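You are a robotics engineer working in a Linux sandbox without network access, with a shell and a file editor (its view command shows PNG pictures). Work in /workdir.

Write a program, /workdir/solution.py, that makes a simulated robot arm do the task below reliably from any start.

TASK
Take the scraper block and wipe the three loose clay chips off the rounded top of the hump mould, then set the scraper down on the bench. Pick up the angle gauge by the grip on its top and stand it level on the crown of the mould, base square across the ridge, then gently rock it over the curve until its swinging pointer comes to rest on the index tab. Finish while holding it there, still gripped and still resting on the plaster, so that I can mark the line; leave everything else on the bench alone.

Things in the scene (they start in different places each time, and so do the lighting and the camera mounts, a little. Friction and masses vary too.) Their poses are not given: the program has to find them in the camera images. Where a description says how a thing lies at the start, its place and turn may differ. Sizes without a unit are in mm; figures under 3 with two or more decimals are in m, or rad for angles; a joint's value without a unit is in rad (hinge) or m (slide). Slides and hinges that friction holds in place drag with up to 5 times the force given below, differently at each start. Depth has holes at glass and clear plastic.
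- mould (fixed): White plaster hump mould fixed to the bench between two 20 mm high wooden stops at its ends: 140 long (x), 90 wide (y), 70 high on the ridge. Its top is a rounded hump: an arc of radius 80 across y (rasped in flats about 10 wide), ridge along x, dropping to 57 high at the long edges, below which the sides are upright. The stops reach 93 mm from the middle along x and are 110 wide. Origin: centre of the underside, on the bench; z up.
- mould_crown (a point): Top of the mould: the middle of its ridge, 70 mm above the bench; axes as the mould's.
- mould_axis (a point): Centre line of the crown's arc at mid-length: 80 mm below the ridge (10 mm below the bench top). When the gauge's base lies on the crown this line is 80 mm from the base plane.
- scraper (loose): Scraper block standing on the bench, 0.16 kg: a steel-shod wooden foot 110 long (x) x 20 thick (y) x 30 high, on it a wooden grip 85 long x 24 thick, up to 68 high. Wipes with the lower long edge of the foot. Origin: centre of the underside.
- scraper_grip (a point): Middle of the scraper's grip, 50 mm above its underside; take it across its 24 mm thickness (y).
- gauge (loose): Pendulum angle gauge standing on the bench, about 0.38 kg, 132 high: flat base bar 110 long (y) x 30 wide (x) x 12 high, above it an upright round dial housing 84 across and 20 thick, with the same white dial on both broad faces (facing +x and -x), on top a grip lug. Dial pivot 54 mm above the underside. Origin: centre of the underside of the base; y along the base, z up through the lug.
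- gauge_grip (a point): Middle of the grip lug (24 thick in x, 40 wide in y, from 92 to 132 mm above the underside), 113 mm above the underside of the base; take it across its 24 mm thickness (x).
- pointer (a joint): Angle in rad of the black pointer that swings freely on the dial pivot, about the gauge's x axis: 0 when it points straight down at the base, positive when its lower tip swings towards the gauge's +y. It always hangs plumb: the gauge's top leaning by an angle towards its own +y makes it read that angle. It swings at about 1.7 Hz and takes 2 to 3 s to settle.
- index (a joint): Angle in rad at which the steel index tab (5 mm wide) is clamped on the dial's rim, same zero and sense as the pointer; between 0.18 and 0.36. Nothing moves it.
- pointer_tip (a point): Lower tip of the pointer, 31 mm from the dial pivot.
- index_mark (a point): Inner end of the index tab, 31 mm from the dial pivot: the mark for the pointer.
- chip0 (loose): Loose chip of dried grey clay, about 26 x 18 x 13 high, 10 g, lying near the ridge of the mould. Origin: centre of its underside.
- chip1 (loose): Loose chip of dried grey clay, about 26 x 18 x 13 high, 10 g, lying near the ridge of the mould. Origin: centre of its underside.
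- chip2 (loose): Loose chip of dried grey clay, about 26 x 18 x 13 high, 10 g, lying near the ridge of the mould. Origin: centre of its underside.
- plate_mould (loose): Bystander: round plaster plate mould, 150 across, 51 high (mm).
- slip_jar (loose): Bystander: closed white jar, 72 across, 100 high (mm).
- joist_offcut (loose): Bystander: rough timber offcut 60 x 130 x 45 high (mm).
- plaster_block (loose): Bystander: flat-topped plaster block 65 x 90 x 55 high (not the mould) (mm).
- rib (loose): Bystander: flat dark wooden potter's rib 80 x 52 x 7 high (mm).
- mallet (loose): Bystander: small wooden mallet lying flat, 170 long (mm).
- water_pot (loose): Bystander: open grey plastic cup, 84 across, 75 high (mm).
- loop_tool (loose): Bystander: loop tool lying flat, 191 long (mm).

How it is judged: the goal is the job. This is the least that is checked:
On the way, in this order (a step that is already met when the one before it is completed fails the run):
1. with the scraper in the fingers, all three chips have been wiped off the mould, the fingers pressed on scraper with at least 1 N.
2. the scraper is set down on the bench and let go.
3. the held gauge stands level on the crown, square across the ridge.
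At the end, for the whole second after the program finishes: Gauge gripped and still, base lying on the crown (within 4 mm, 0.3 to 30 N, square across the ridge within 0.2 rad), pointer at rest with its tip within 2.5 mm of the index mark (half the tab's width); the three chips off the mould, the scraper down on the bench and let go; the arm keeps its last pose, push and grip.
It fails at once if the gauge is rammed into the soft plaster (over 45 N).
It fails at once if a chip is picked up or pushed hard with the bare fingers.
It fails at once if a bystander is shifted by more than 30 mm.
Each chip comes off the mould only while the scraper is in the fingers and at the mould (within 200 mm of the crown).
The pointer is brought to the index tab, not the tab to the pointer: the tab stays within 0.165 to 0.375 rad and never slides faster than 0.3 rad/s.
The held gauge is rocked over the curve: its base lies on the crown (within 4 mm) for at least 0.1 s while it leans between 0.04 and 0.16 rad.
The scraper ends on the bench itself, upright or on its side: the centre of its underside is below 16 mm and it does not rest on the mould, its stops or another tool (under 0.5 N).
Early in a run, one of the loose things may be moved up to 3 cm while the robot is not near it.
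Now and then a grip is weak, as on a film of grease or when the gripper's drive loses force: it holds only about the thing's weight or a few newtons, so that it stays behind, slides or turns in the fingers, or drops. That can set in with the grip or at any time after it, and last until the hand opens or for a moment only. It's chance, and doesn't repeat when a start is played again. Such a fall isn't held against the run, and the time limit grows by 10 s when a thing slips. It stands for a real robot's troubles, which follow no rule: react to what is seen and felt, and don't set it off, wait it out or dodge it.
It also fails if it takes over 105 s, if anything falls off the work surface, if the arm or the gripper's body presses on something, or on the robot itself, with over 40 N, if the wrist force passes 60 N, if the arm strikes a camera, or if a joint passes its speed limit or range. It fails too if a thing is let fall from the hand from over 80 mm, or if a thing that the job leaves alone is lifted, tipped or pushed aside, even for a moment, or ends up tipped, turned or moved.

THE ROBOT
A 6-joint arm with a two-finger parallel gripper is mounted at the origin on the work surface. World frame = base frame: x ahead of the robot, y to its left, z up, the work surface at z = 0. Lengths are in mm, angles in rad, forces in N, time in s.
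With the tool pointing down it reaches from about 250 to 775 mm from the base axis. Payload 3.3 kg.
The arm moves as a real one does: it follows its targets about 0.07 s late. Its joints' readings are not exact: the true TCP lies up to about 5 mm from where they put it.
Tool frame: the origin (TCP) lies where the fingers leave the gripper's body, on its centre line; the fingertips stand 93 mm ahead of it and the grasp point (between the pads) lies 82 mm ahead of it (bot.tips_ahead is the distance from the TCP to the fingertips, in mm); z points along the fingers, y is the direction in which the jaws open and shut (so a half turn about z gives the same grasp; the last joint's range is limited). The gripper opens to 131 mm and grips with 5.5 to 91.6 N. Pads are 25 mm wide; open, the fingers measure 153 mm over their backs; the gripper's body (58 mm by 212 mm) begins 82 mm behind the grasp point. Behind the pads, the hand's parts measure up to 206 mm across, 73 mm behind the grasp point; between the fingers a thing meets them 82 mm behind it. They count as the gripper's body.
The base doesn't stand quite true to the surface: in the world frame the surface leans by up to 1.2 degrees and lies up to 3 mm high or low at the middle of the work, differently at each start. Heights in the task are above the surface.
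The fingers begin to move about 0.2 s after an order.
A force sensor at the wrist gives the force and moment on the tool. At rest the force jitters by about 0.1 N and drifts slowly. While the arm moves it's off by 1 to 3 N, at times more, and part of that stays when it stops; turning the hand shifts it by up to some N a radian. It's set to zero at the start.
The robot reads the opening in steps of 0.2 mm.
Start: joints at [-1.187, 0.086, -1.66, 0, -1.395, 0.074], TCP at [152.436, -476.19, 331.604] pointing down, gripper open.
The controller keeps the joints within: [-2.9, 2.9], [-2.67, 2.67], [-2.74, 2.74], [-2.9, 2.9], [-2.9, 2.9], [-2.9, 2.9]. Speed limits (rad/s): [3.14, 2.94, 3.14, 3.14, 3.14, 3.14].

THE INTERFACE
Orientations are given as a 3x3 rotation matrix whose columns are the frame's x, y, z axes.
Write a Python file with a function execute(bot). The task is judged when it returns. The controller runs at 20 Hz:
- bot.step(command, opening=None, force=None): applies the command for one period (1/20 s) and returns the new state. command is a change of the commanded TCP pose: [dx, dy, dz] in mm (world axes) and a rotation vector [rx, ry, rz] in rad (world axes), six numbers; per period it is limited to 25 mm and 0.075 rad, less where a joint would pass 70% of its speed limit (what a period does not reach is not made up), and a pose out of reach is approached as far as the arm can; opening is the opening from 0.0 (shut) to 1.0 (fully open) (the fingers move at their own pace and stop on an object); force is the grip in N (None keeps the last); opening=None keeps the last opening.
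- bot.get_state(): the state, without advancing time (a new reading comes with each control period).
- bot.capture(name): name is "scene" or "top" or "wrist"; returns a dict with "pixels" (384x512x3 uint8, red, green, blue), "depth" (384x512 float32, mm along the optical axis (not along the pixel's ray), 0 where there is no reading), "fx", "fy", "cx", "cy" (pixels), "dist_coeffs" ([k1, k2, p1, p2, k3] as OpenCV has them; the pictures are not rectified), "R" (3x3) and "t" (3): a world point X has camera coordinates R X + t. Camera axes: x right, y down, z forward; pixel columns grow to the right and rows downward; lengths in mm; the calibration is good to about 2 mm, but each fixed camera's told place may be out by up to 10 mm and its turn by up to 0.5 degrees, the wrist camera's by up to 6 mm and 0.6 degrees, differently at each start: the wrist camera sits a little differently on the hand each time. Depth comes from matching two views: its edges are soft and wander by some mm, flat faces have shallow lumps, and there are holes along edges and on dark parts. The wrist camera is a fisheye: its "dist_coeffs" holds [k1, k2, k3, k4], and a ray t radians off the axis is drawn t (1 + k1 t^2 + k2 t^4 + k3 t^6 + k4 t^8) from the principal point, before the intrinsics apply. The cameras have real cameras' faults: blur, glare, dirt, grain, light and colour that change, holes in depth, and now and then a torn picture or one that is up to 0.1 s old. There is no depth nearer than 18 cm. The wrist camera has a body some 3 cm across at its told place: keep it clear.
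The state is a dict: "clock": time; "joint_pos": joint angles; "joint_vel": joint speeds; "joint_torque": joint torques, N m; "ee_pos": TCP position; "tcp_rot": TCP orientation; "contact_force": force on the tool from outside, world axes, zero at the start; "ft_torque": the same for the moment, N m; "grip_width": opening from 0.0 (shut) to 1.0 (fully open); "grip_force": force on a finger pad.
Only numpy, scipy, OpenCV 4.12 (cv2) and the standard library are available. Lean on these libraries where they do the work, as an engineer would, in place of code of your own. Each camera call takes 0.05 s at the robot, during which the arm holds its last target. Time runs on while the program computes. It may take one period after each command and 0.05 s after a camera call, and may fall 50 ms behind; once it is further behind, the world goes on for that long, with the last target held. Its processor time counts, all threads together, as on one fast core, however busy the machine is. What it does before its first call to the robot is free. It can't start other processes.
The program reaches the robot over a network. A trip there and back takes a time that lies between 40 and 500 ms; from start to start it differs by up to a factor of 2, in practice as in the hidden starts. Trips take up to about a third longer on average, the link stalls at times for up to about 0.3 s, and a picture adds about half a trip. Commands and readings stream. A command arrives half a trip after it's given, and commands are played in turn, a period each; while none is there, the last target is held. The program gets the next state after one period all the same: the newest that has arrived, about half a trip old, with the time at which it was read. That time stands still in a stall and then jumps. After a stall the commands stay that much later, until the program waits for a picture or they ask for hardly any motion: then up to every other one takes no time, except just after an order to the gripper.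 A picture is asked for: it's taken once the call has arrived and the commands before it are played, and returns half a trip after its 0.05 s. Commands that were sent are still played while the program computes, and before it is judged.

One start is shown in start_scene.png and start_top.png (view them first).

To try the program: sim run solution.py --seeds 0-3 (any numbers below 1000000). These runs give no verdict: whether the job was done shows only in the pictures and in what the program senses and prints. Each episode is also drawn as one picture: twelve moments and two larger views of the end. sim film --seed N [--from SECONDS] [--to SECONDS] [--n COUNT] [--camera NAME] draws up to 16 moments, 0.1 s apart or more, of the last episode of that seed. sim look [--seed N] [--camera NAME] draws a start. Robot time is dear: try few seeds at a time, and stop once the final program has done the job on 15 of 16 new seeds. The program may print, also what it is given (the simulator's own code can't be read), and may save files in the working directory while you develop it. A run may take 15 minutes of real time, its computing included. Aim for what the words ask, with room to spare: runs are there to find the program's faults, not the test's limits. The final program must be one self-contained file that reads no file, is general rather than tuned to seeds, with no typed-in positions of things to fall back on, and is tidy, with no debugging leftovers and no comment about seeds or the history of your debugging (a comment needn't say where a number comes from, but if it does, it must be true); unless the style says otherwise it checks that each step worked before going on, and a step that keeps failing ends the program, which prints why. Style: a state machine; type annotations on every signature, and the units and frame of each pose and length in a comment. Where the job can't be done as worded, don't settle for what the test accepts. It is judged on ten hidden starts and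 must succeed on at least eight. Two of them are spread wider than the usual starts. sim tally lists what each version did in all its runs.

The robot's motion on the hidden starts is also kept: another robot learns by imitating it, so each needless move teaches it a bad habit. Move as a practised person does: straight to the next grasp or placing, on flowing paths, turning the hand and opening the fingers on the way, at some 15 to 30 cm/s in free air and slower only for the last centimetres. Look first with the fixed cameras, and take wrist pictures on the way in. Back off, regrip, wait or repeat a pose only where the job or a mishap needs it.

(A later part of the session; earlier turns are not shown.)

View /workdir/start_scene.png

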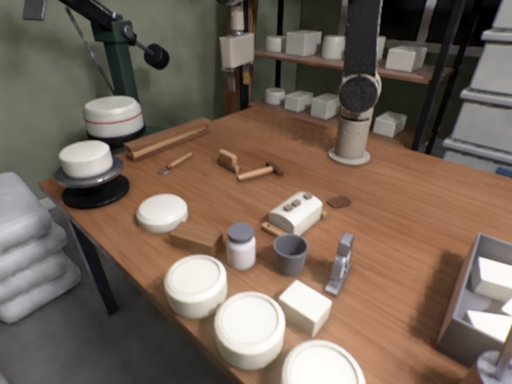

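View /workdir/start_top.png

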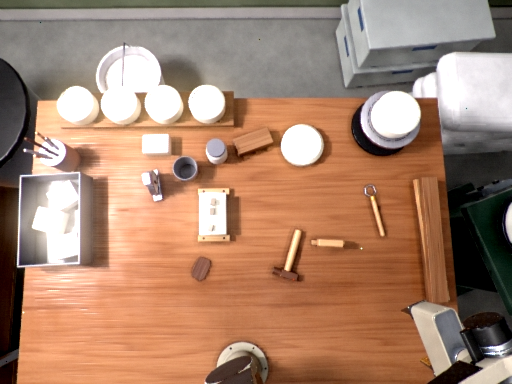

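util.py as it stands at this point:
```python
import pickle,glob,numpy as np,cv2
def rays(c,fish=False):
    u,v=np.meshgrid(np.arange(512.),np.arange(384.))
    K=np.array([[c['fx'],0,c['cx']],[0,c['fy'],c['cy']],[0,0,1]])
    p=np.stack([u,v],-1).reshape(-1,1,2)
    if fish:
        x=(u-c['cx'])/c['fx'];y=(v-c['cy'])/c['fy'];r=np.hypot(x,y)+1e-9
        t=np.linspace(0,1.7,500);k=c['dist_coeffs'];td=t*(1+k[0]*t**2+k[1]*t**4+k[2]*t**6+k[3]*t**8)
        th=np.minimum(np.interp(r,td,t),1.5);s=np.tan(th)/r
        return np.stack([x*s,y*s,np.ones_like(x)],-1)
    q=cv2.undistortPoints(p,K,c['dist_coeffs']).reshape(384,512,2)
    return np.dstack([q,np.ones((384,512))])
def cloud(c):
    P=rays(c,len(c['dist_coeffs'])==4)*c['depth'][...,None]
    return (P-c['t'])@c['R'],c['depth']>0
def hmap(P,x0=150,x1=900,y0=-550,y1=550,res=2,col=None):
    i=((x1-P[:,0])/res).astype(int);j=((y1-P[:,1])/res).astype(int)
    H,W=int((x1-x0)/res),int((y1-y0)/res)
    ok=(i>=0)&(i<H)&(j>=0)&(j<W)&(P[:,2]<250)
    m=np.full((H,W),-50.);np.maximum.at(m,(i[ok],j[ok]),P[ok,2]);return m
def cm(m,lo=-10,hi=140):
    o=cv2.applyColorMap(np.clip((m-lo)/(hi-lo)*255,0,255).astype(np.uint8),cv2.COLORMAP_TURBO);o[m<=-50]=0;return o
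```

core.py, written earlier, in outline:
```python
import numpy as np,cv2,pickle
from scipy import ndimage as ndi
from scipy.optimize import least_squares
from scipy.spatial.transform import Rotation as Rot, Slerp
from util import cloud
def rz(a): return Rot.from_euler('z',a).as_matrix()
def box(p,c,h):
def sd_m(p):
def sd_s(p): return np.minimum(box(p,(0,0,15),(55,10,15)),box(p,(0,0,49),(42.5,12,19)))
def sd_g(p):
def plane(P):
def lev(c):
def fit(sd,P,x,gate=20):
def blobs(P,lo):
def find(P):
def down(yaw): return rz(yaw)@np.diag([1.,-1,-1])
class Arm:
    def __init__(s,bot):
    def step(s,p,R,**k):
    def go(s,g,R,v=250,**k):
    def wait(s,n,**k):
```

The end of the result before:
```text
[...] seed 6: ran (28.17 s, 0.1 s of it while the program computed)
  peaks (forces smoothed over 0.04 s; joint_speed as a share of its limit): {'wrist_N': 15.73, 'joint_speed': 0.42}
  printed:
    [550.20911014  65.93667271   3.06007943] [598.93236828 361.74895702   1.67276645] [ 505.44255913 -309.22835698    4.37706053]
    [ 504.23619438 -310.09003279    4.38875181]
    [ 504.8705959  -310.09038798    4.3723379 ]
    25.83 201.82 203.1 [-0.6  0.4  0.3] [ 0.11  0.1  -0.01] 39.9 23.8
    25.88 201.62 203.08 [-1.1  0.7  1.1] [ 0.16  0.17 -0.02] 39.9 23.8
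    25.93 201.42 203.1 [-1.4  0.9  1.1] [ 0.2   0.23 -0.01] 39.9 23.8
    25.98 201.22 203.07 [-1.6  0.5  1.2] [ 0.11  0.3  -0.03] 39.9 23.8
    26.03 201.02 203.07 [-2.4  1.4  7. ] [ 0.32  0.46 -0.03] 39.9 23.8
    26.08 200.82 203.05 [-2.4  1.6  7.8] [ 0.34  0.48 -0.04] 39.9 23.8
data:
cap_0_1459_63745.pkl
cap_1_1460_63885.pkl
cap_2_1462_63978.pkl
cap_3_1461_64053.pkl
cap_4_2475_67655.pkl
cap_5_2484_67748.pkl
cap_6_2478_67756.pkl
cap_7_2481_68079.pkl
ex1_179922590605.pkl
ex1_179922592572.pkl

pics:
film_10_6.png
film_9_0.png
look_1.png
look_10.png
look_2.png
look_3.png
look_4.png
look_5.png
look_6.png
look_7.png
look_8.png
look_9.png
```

```bash
cd /workdir; python3 -c "
from util import *
for k,f in enumerate(sorted(glob.glob('data/ex1*'))):
    log,pics,info=pickle.load(open(f,'rb'))
    o=[]
    for tag,n,c,st in pics[2:]:
        im=c['pixels'][...,::-1].copy();cv2.putText(im,tag,(5,15),0,.5,(0,0,255));o.append(im)
    o=o[:12]
    cv2.imwrite(f'm{k}.png',np.vstack([np.hstack(o[k*4:k*4+4]) for k in range(3)]))
"
```

View /workdir/m0.png

View /workdir/m1.png

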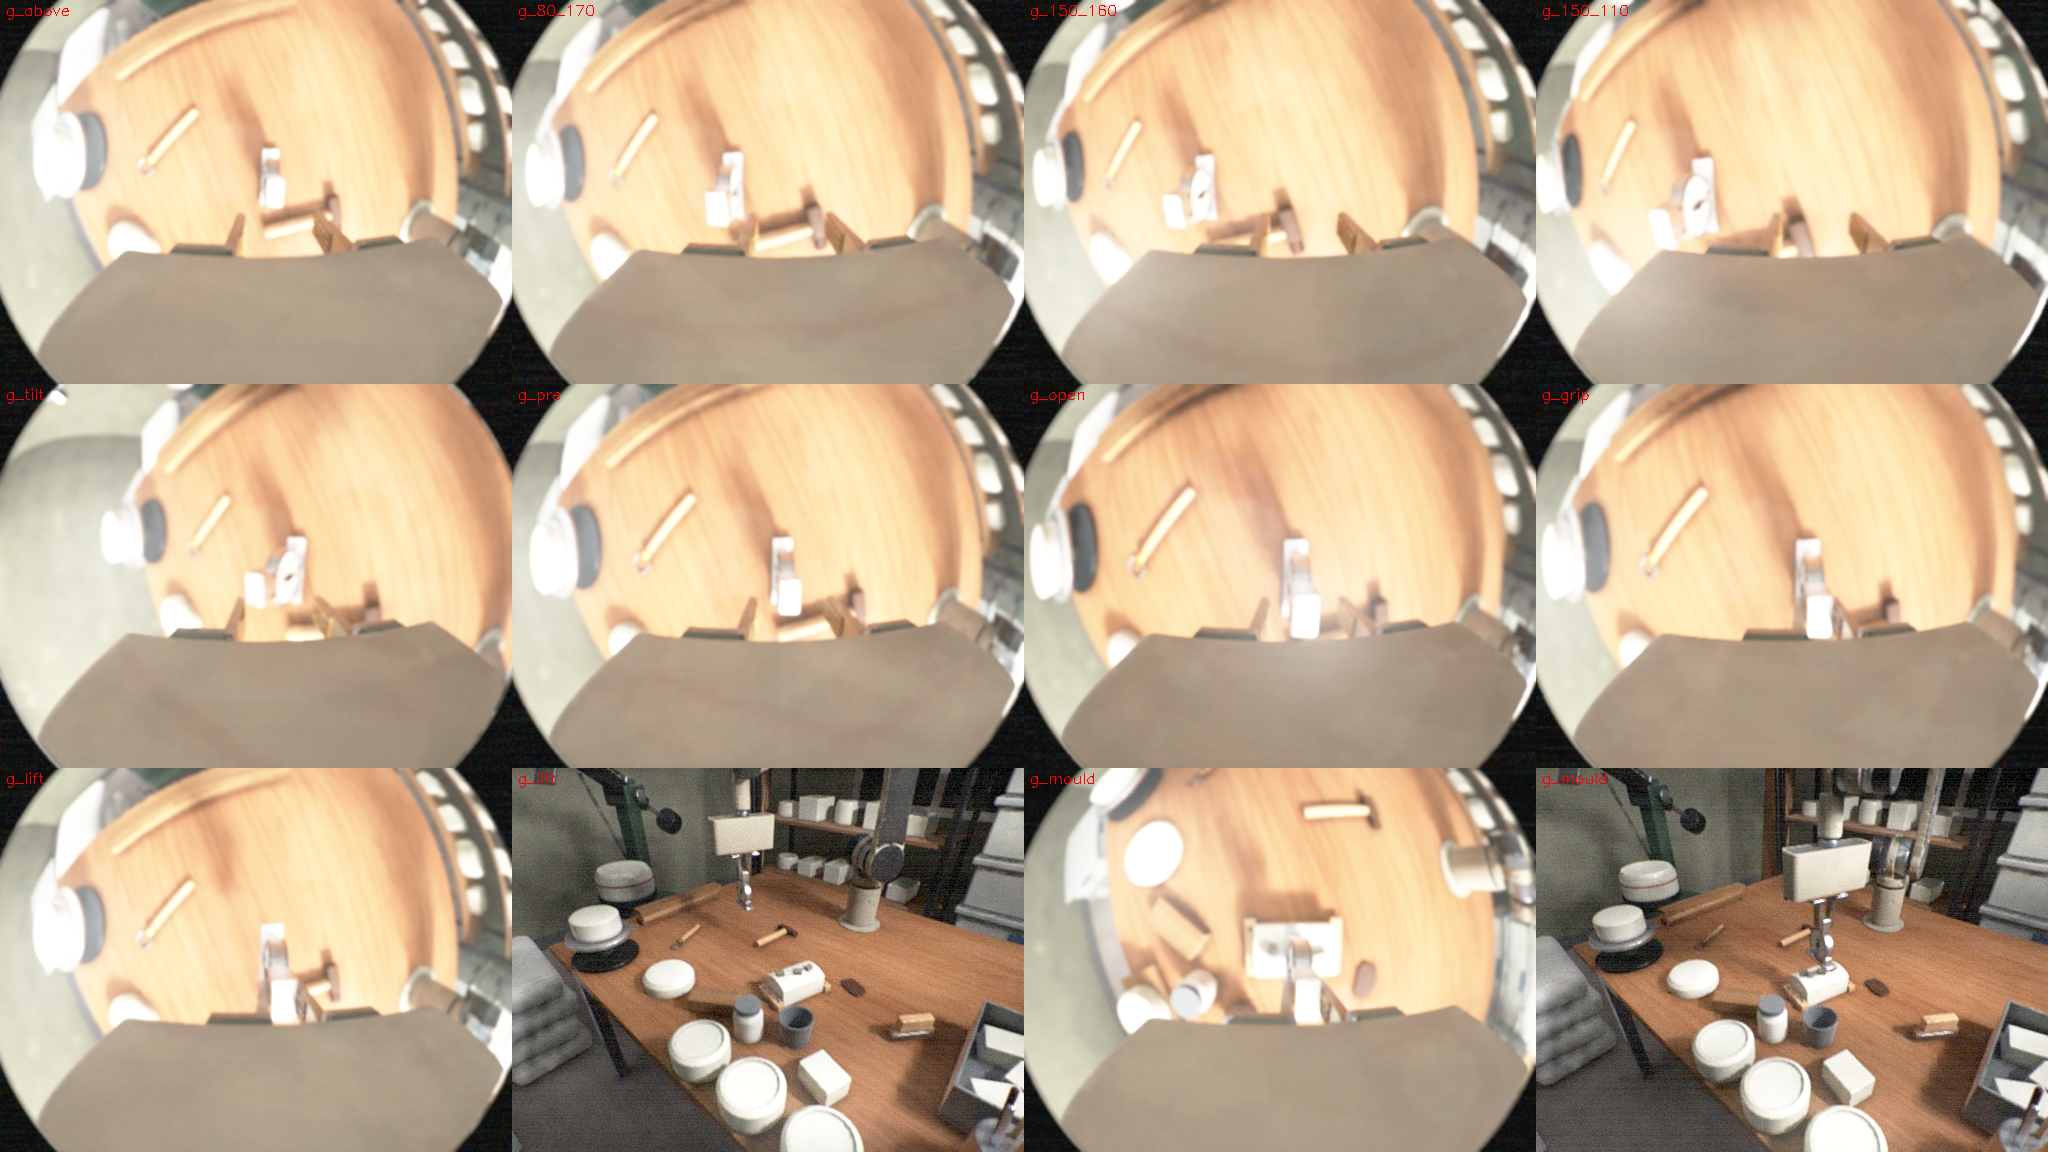

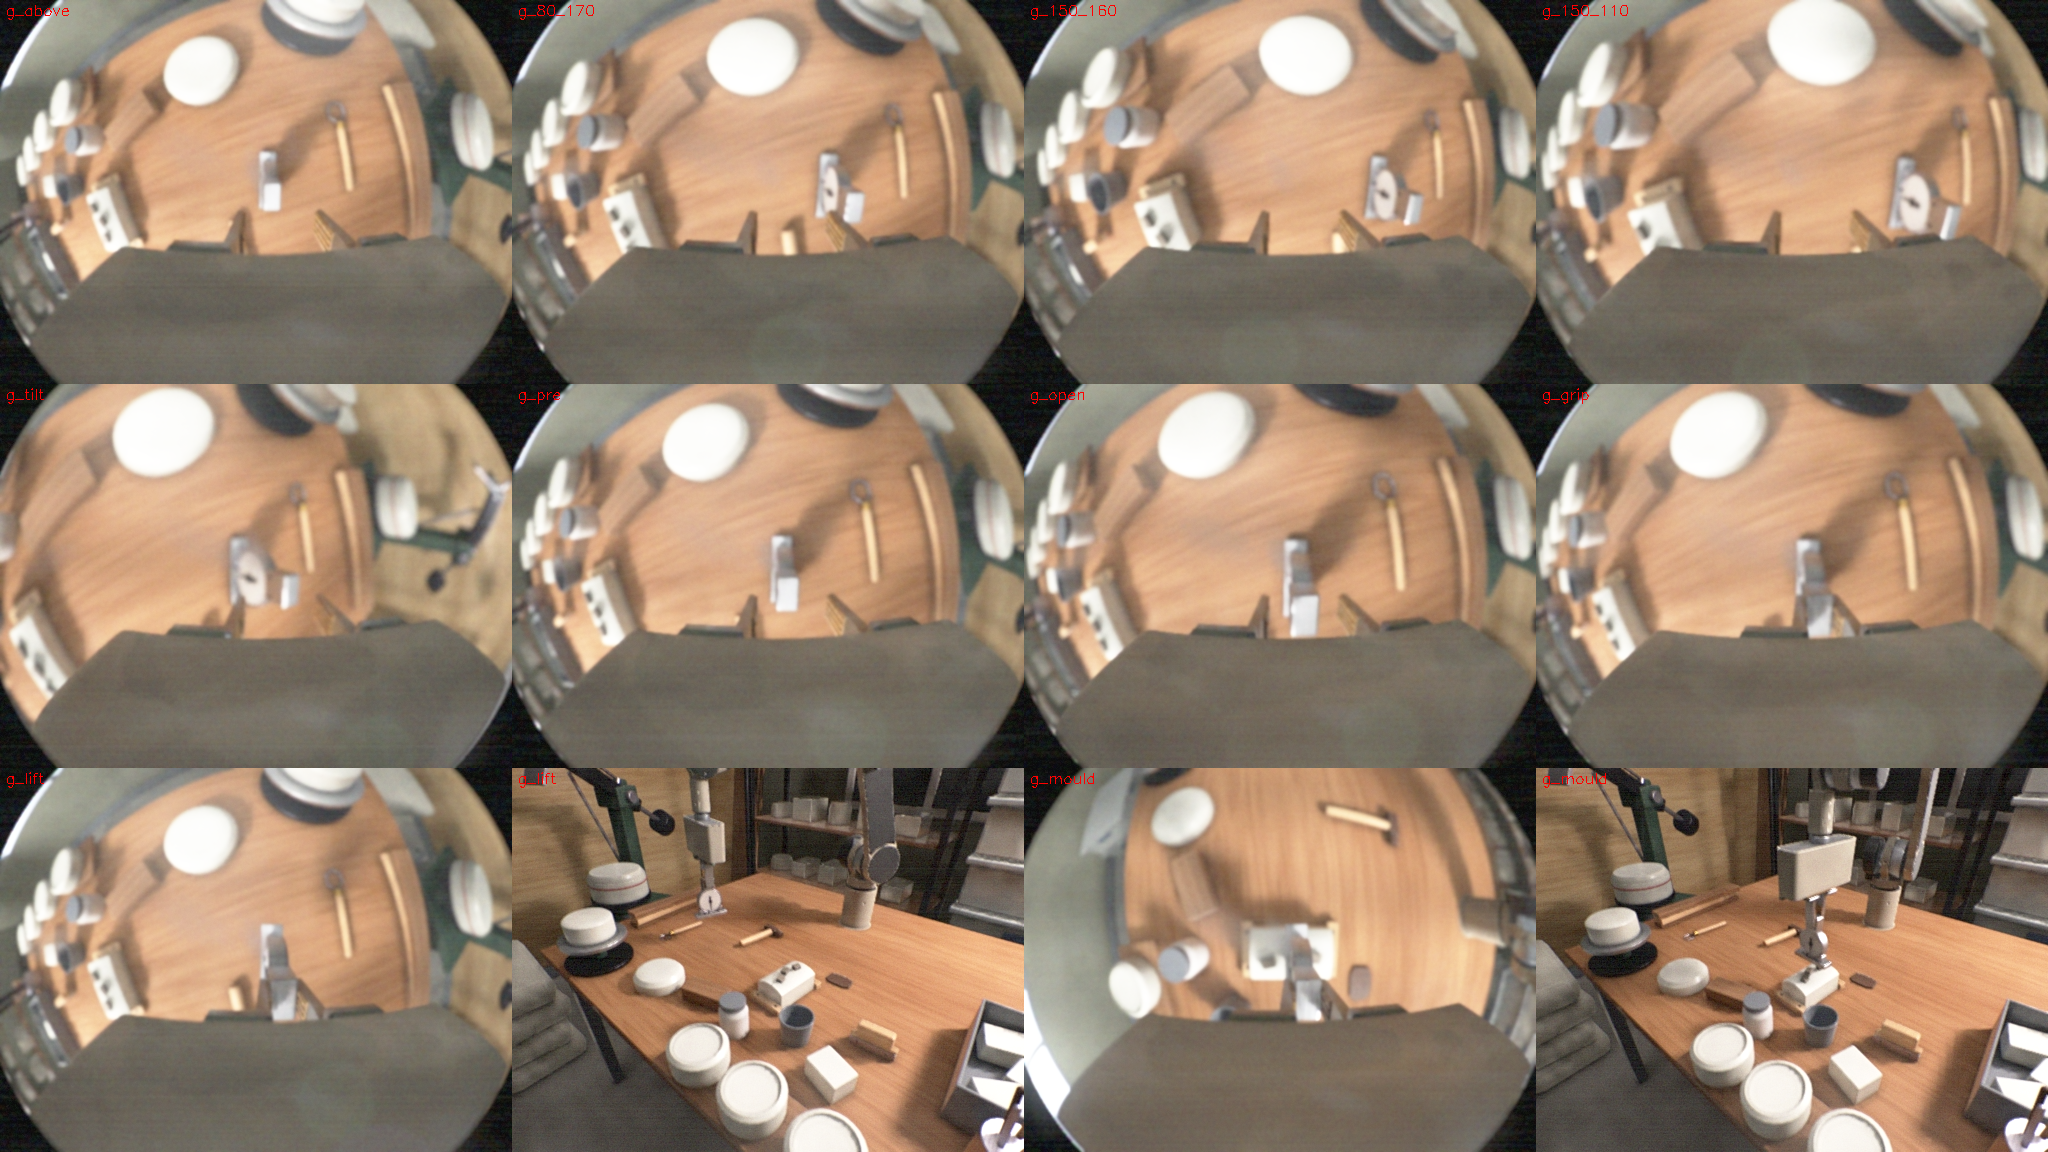

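```bash
cd /workdir; cat >> core.py <<'E'
def proj(c,X):
    p=X@c['R'].T+c['t'];K=np.array([[c['fx'],0,c['cx']],[0,c['fy'],c['cy']],[0,0,1]])
    if len(c['dist_coeffs'])==4: return cv2.fisheye.projectPoints(p.reshape(-1,1,3),np.zeros(3),np.zeros(3),K,c['dist_coeffs'])[0].reshape(X.shape[:-1]+(2,))
    return cv2.projectPoints(p.reshape(-1,1,3),np.zeros(3),np.zeros(3),K,c['dist_coeffs'])[0].reshape(X.shape[:-1]+(2,))
E
cat > t2.py <<'E'
from core import *
from util import *
rows=[]
for k,f in enumerate(sorted(glob.glob('data/ex1*'))):
    log,pics,info=pickle.load(open(f,'rb'))
    o=[];o2=[]
    for tag,n,c,st in pics[3:7]:
        P,k=lev(c);g=fit(sd_g,P,info['g']);print(tag,g,k)
        R=rz(g[2]);p=np.r_[g[:2],k@np.r_[g[:2],1]];C=-c['R'].T@c['t'];s=np.sign((C-p)@R[:,0])
        y,z=np.meshgrid(np.arange(-60,60,.25),np.arange(110,-10,-.25))
        X=np.stack([y*0+s*11,y,z],-1)@R.T+p;uv=proj(c,X).astype(np.float32)
        o.append(cv2.remap(c['pixels'][...,::-1],uv[...,0],uv[...,1],cv2.INTER_CUBIC))
    rows.append(np.hstack(o))
    for tag,n,c,st in [q for q in pics if q[0] in('g_lift','g_mould') and q[1]=='scene']:
        u=proj(c,(st['ee_pos']+140*st['tcp_rot'][:,2])[None])[0].astype(int)
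        o2.append(cv2.resize(c['pixels'][u[1]-30:u[1]+30,u[0]-30:u[0]+30,::-1],(480,480),interpolation=2))
    for tag,n,c,st in [q for q in pics if q[0] in('g_lift','g_mould') and q[1]=='wrist']:
        P,ok=cloud(c);z=((P-st['ee_pos'])@st['tcp_rot'])[...,2];o2.append(cv2.resize(cm(np.where(ok,z,-50),50,300)[140:260,215:335],(480,480),interpolation=0))
    rows.append(np.hstack(o2))
cv2.imwrite('m.png',np.vstack(rows))
E
python3 t2.py
```

View /workdir/m.png

```text
g_80_170 [ 387.87338728 -281.138169      2.76027043] [0.01104957 0.00523236 1.61940682]
g_150_160 [ 387.87098593 -281.21572815    2.75719922] [0.01074885 0.00560806 2.47262984]
g_150_110 [ 387.71048031 -280.99712429    2.75704798] [0.01092599 0.00585784 2.51191157]
g_tilt [ 387.27839261 -280.42398469    2.75955252] [0.01024331 0.00483963 0.27793265]
g_80_170 [ 504.761989   -310.37193239    4.36681174] [-1.47579984e-02  5.23070791e-03  1.71246271e+01]
g_150_160 [ 504.68725677 -310.50228708    4.37097768] [-1.37289427e-02  5.25895643e-03  1.64298365e+01]
g_150_110 [ 504.99366505 -310.76150259    4.3683313 ] [-1.38000544e-02  5.44583030e-03  1.66694365e+01]
g_tilt [ 506.18633707 -307.65750973    4.37155374] [-1.21868038e-02  5.28324343e-03  1.64389612e+01]
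```

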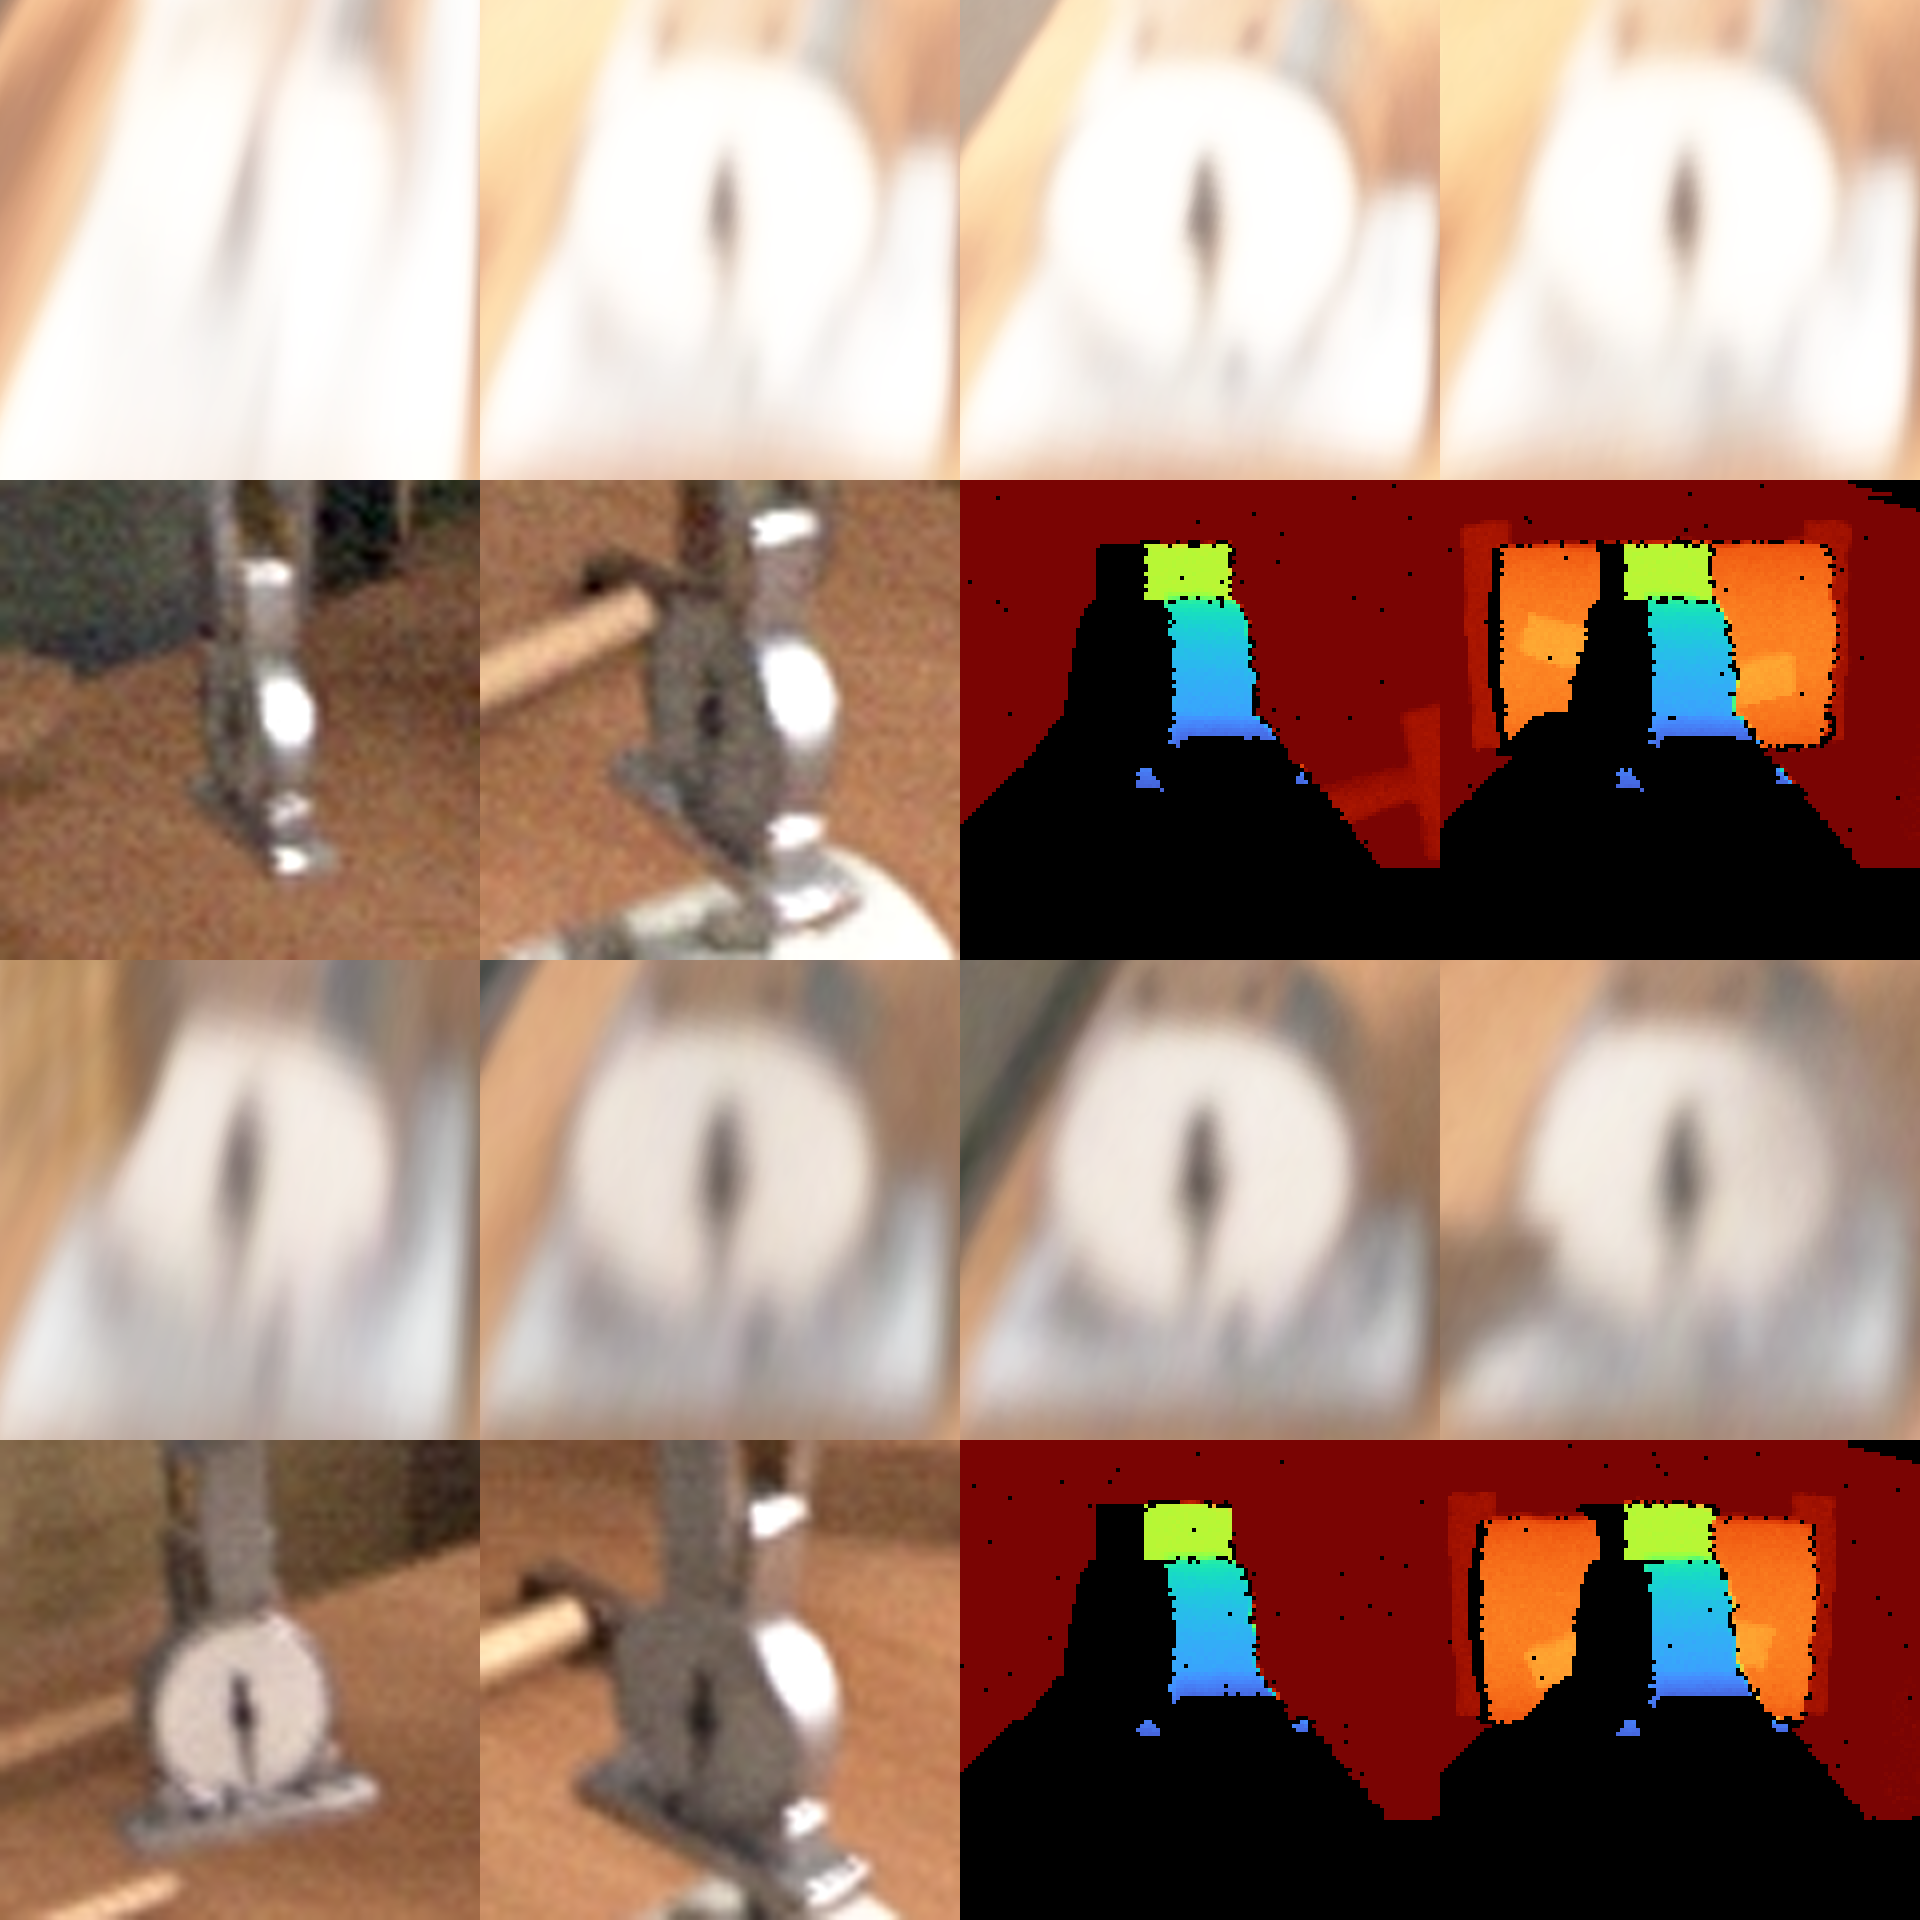

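```bash
cd /workdir; cat > ex2.py <<'E'
import sys;sys.path.insert(0,'/workdir')
from core import *
import time
def near(a,ref): return (a-ref+np.pi/2)%np.pi-np.pi/2+ref
def execute(bot):
  A=Arm(bot);info={}
  try:
    P,k=lev(A.cap('top','start'));m,s,g=find(P)
    at=lambda x,z:np.array([x[0],x[1],k[0]*x[0]+k[1]*x[1]+k[2]+z])
    ya=near(g[2]+np.pi/2,np.arctan2(g[1],g[0]))
    A.go(at(g,200),down(ya),opening=.5)
    Pw,k=lev(A.cap('wrist','g_above'));g=fit(sd_g,Pw,g,35);print(g);info['g']=g
    ya=near(g[2]+np.pi/2,np.arctan2(g[1],g[0]));R=down(ya)
    n=R[:,1]*(1 if R[:2,1]@g[:2]<0 else -1)
    T=lambda a,R:Rot.from_rotvec(np.cross([0,0,1],n)*a).as_matrix()@R
    A.go(at(g,160)+n*80,R)
    A.go(at(g,110)+n*70-30*R[:,0],T(.6,R));A.cap('wrist','side.6')
    A.go(at(g,90)+n*70-30*R[:,0],T(.85,R));A.cap('wrist','side.85')
    A.go(at(g,130)+n*100,R)
    R2=down(np.arctan2(n[1],n[0]))
    A.go(at(g,100)+n*80,R2);A.cap('wrist','front0')
    A.go(at(g,70)+n*60,T(.4,R2));A.cap('wrist','front.4')
    A.go(at(g,70)+n*50,T(.75,R2));A.cap('wrist','front.75')
  finally:
    pickle.dump((A.log,A.pics,info),open(f'/workdir/data/ex2_{int(time.time()*100)}.pkl','wb'))
E
sim run ex2.py --seeds 0; cat > t2.py <<'E'
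from core import *
from util import *
rows=[]
for k,f in enumerate(sorted(glob.glob('data/ex2*'))):
    log,pics,info=pickle.load(open(f,'rb'))
    o=[];o2=[];o3=[]
    for tag,n,c,st in pics[2:]:
        P,k=lev(c);g=fit(sd_g,P,info['g']);print(tag,g,k)
        R=rz(g[2]);p=np.r_[g[:2],k@np.r_[g[:2],1]];C=-c['R'].T@c['t'];s=np.sign((C-p)@R[:,0]);print((C-p)@R)
        y,z=np.meshgrid(np.arange(-60,60,.3),np.arange(110,-10,-.3))
        X=np.stack([y*0+s*11,y,z],-1)@R.T+p;uv=proj(c,X).astype(np.float32)
        o.append(cv2.remap(c['pixels'][...,::-1],uv[...,0],uv[...,1],cv2.INTER_CUBIC))
        W,ok=cloud(c);h=np.where(ok,s*((W-p)@R[:,0]),-50).astype(np.float32)
        o2.append(cm(cv2.remap(h,uv[...,0],uv[...,1],0),5,20));o3.append(cv2.resize(c['pixels'][...,::-1],(400,300)))
    rows+=[np.hstack(o3),np.hstack(o),np.hstack(o2)]
cv2.imwrite('m.png',np.vstack(rows))
E
python3 t2.py
```

View /workdir/m.png

```text
seed 0: ran (12.75 s, 0.08 s of it while the program computed)
  peaks (forces smoothed over 0.04 s; joint_speed as a share of its limit): {'wrist_N': 2.26, 'joint_speed': 0.7}
  printed:
    [ 386.87517245 -280.96502274    2.78375868]
seed 0 drawn, picture: /workdir/pics/film_11_0.png
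1 run
side.6 [ 387.18412057 -280.21768806    2.76168451] [0.0109206  0.00570773 0.52111114]
[148.05502052  49.72896833 266.1267987 ]
side.85 [ 386.98316993 -279.83448196    2.76126719] [ 0.01053131  0.0054879  -0.04192217]
[179.58194145  52.92201219 228.79772555]
front0 [ 392.53905616 -279.23716048    2.77036178] [ 2.09612050e-04 -4.10797058e-03  2.75117280e+00]
[157.77311764  29.86293252 276.8979057 ]
front.4 [ 392.46916577 -277.42163453    2.75729167] [ 5.46682330e-05 -2.71054591e-03  3.95660084e+00]
[200.2240344   34.3542975  199.61950406]
front.75 [ 388.88201716 -283.55841039    2.75311366] [ 3.39227262e-04 -1.24262491e-03  4.49392854e+00]
[219.27516692  30.32317853 154.37153677]
```

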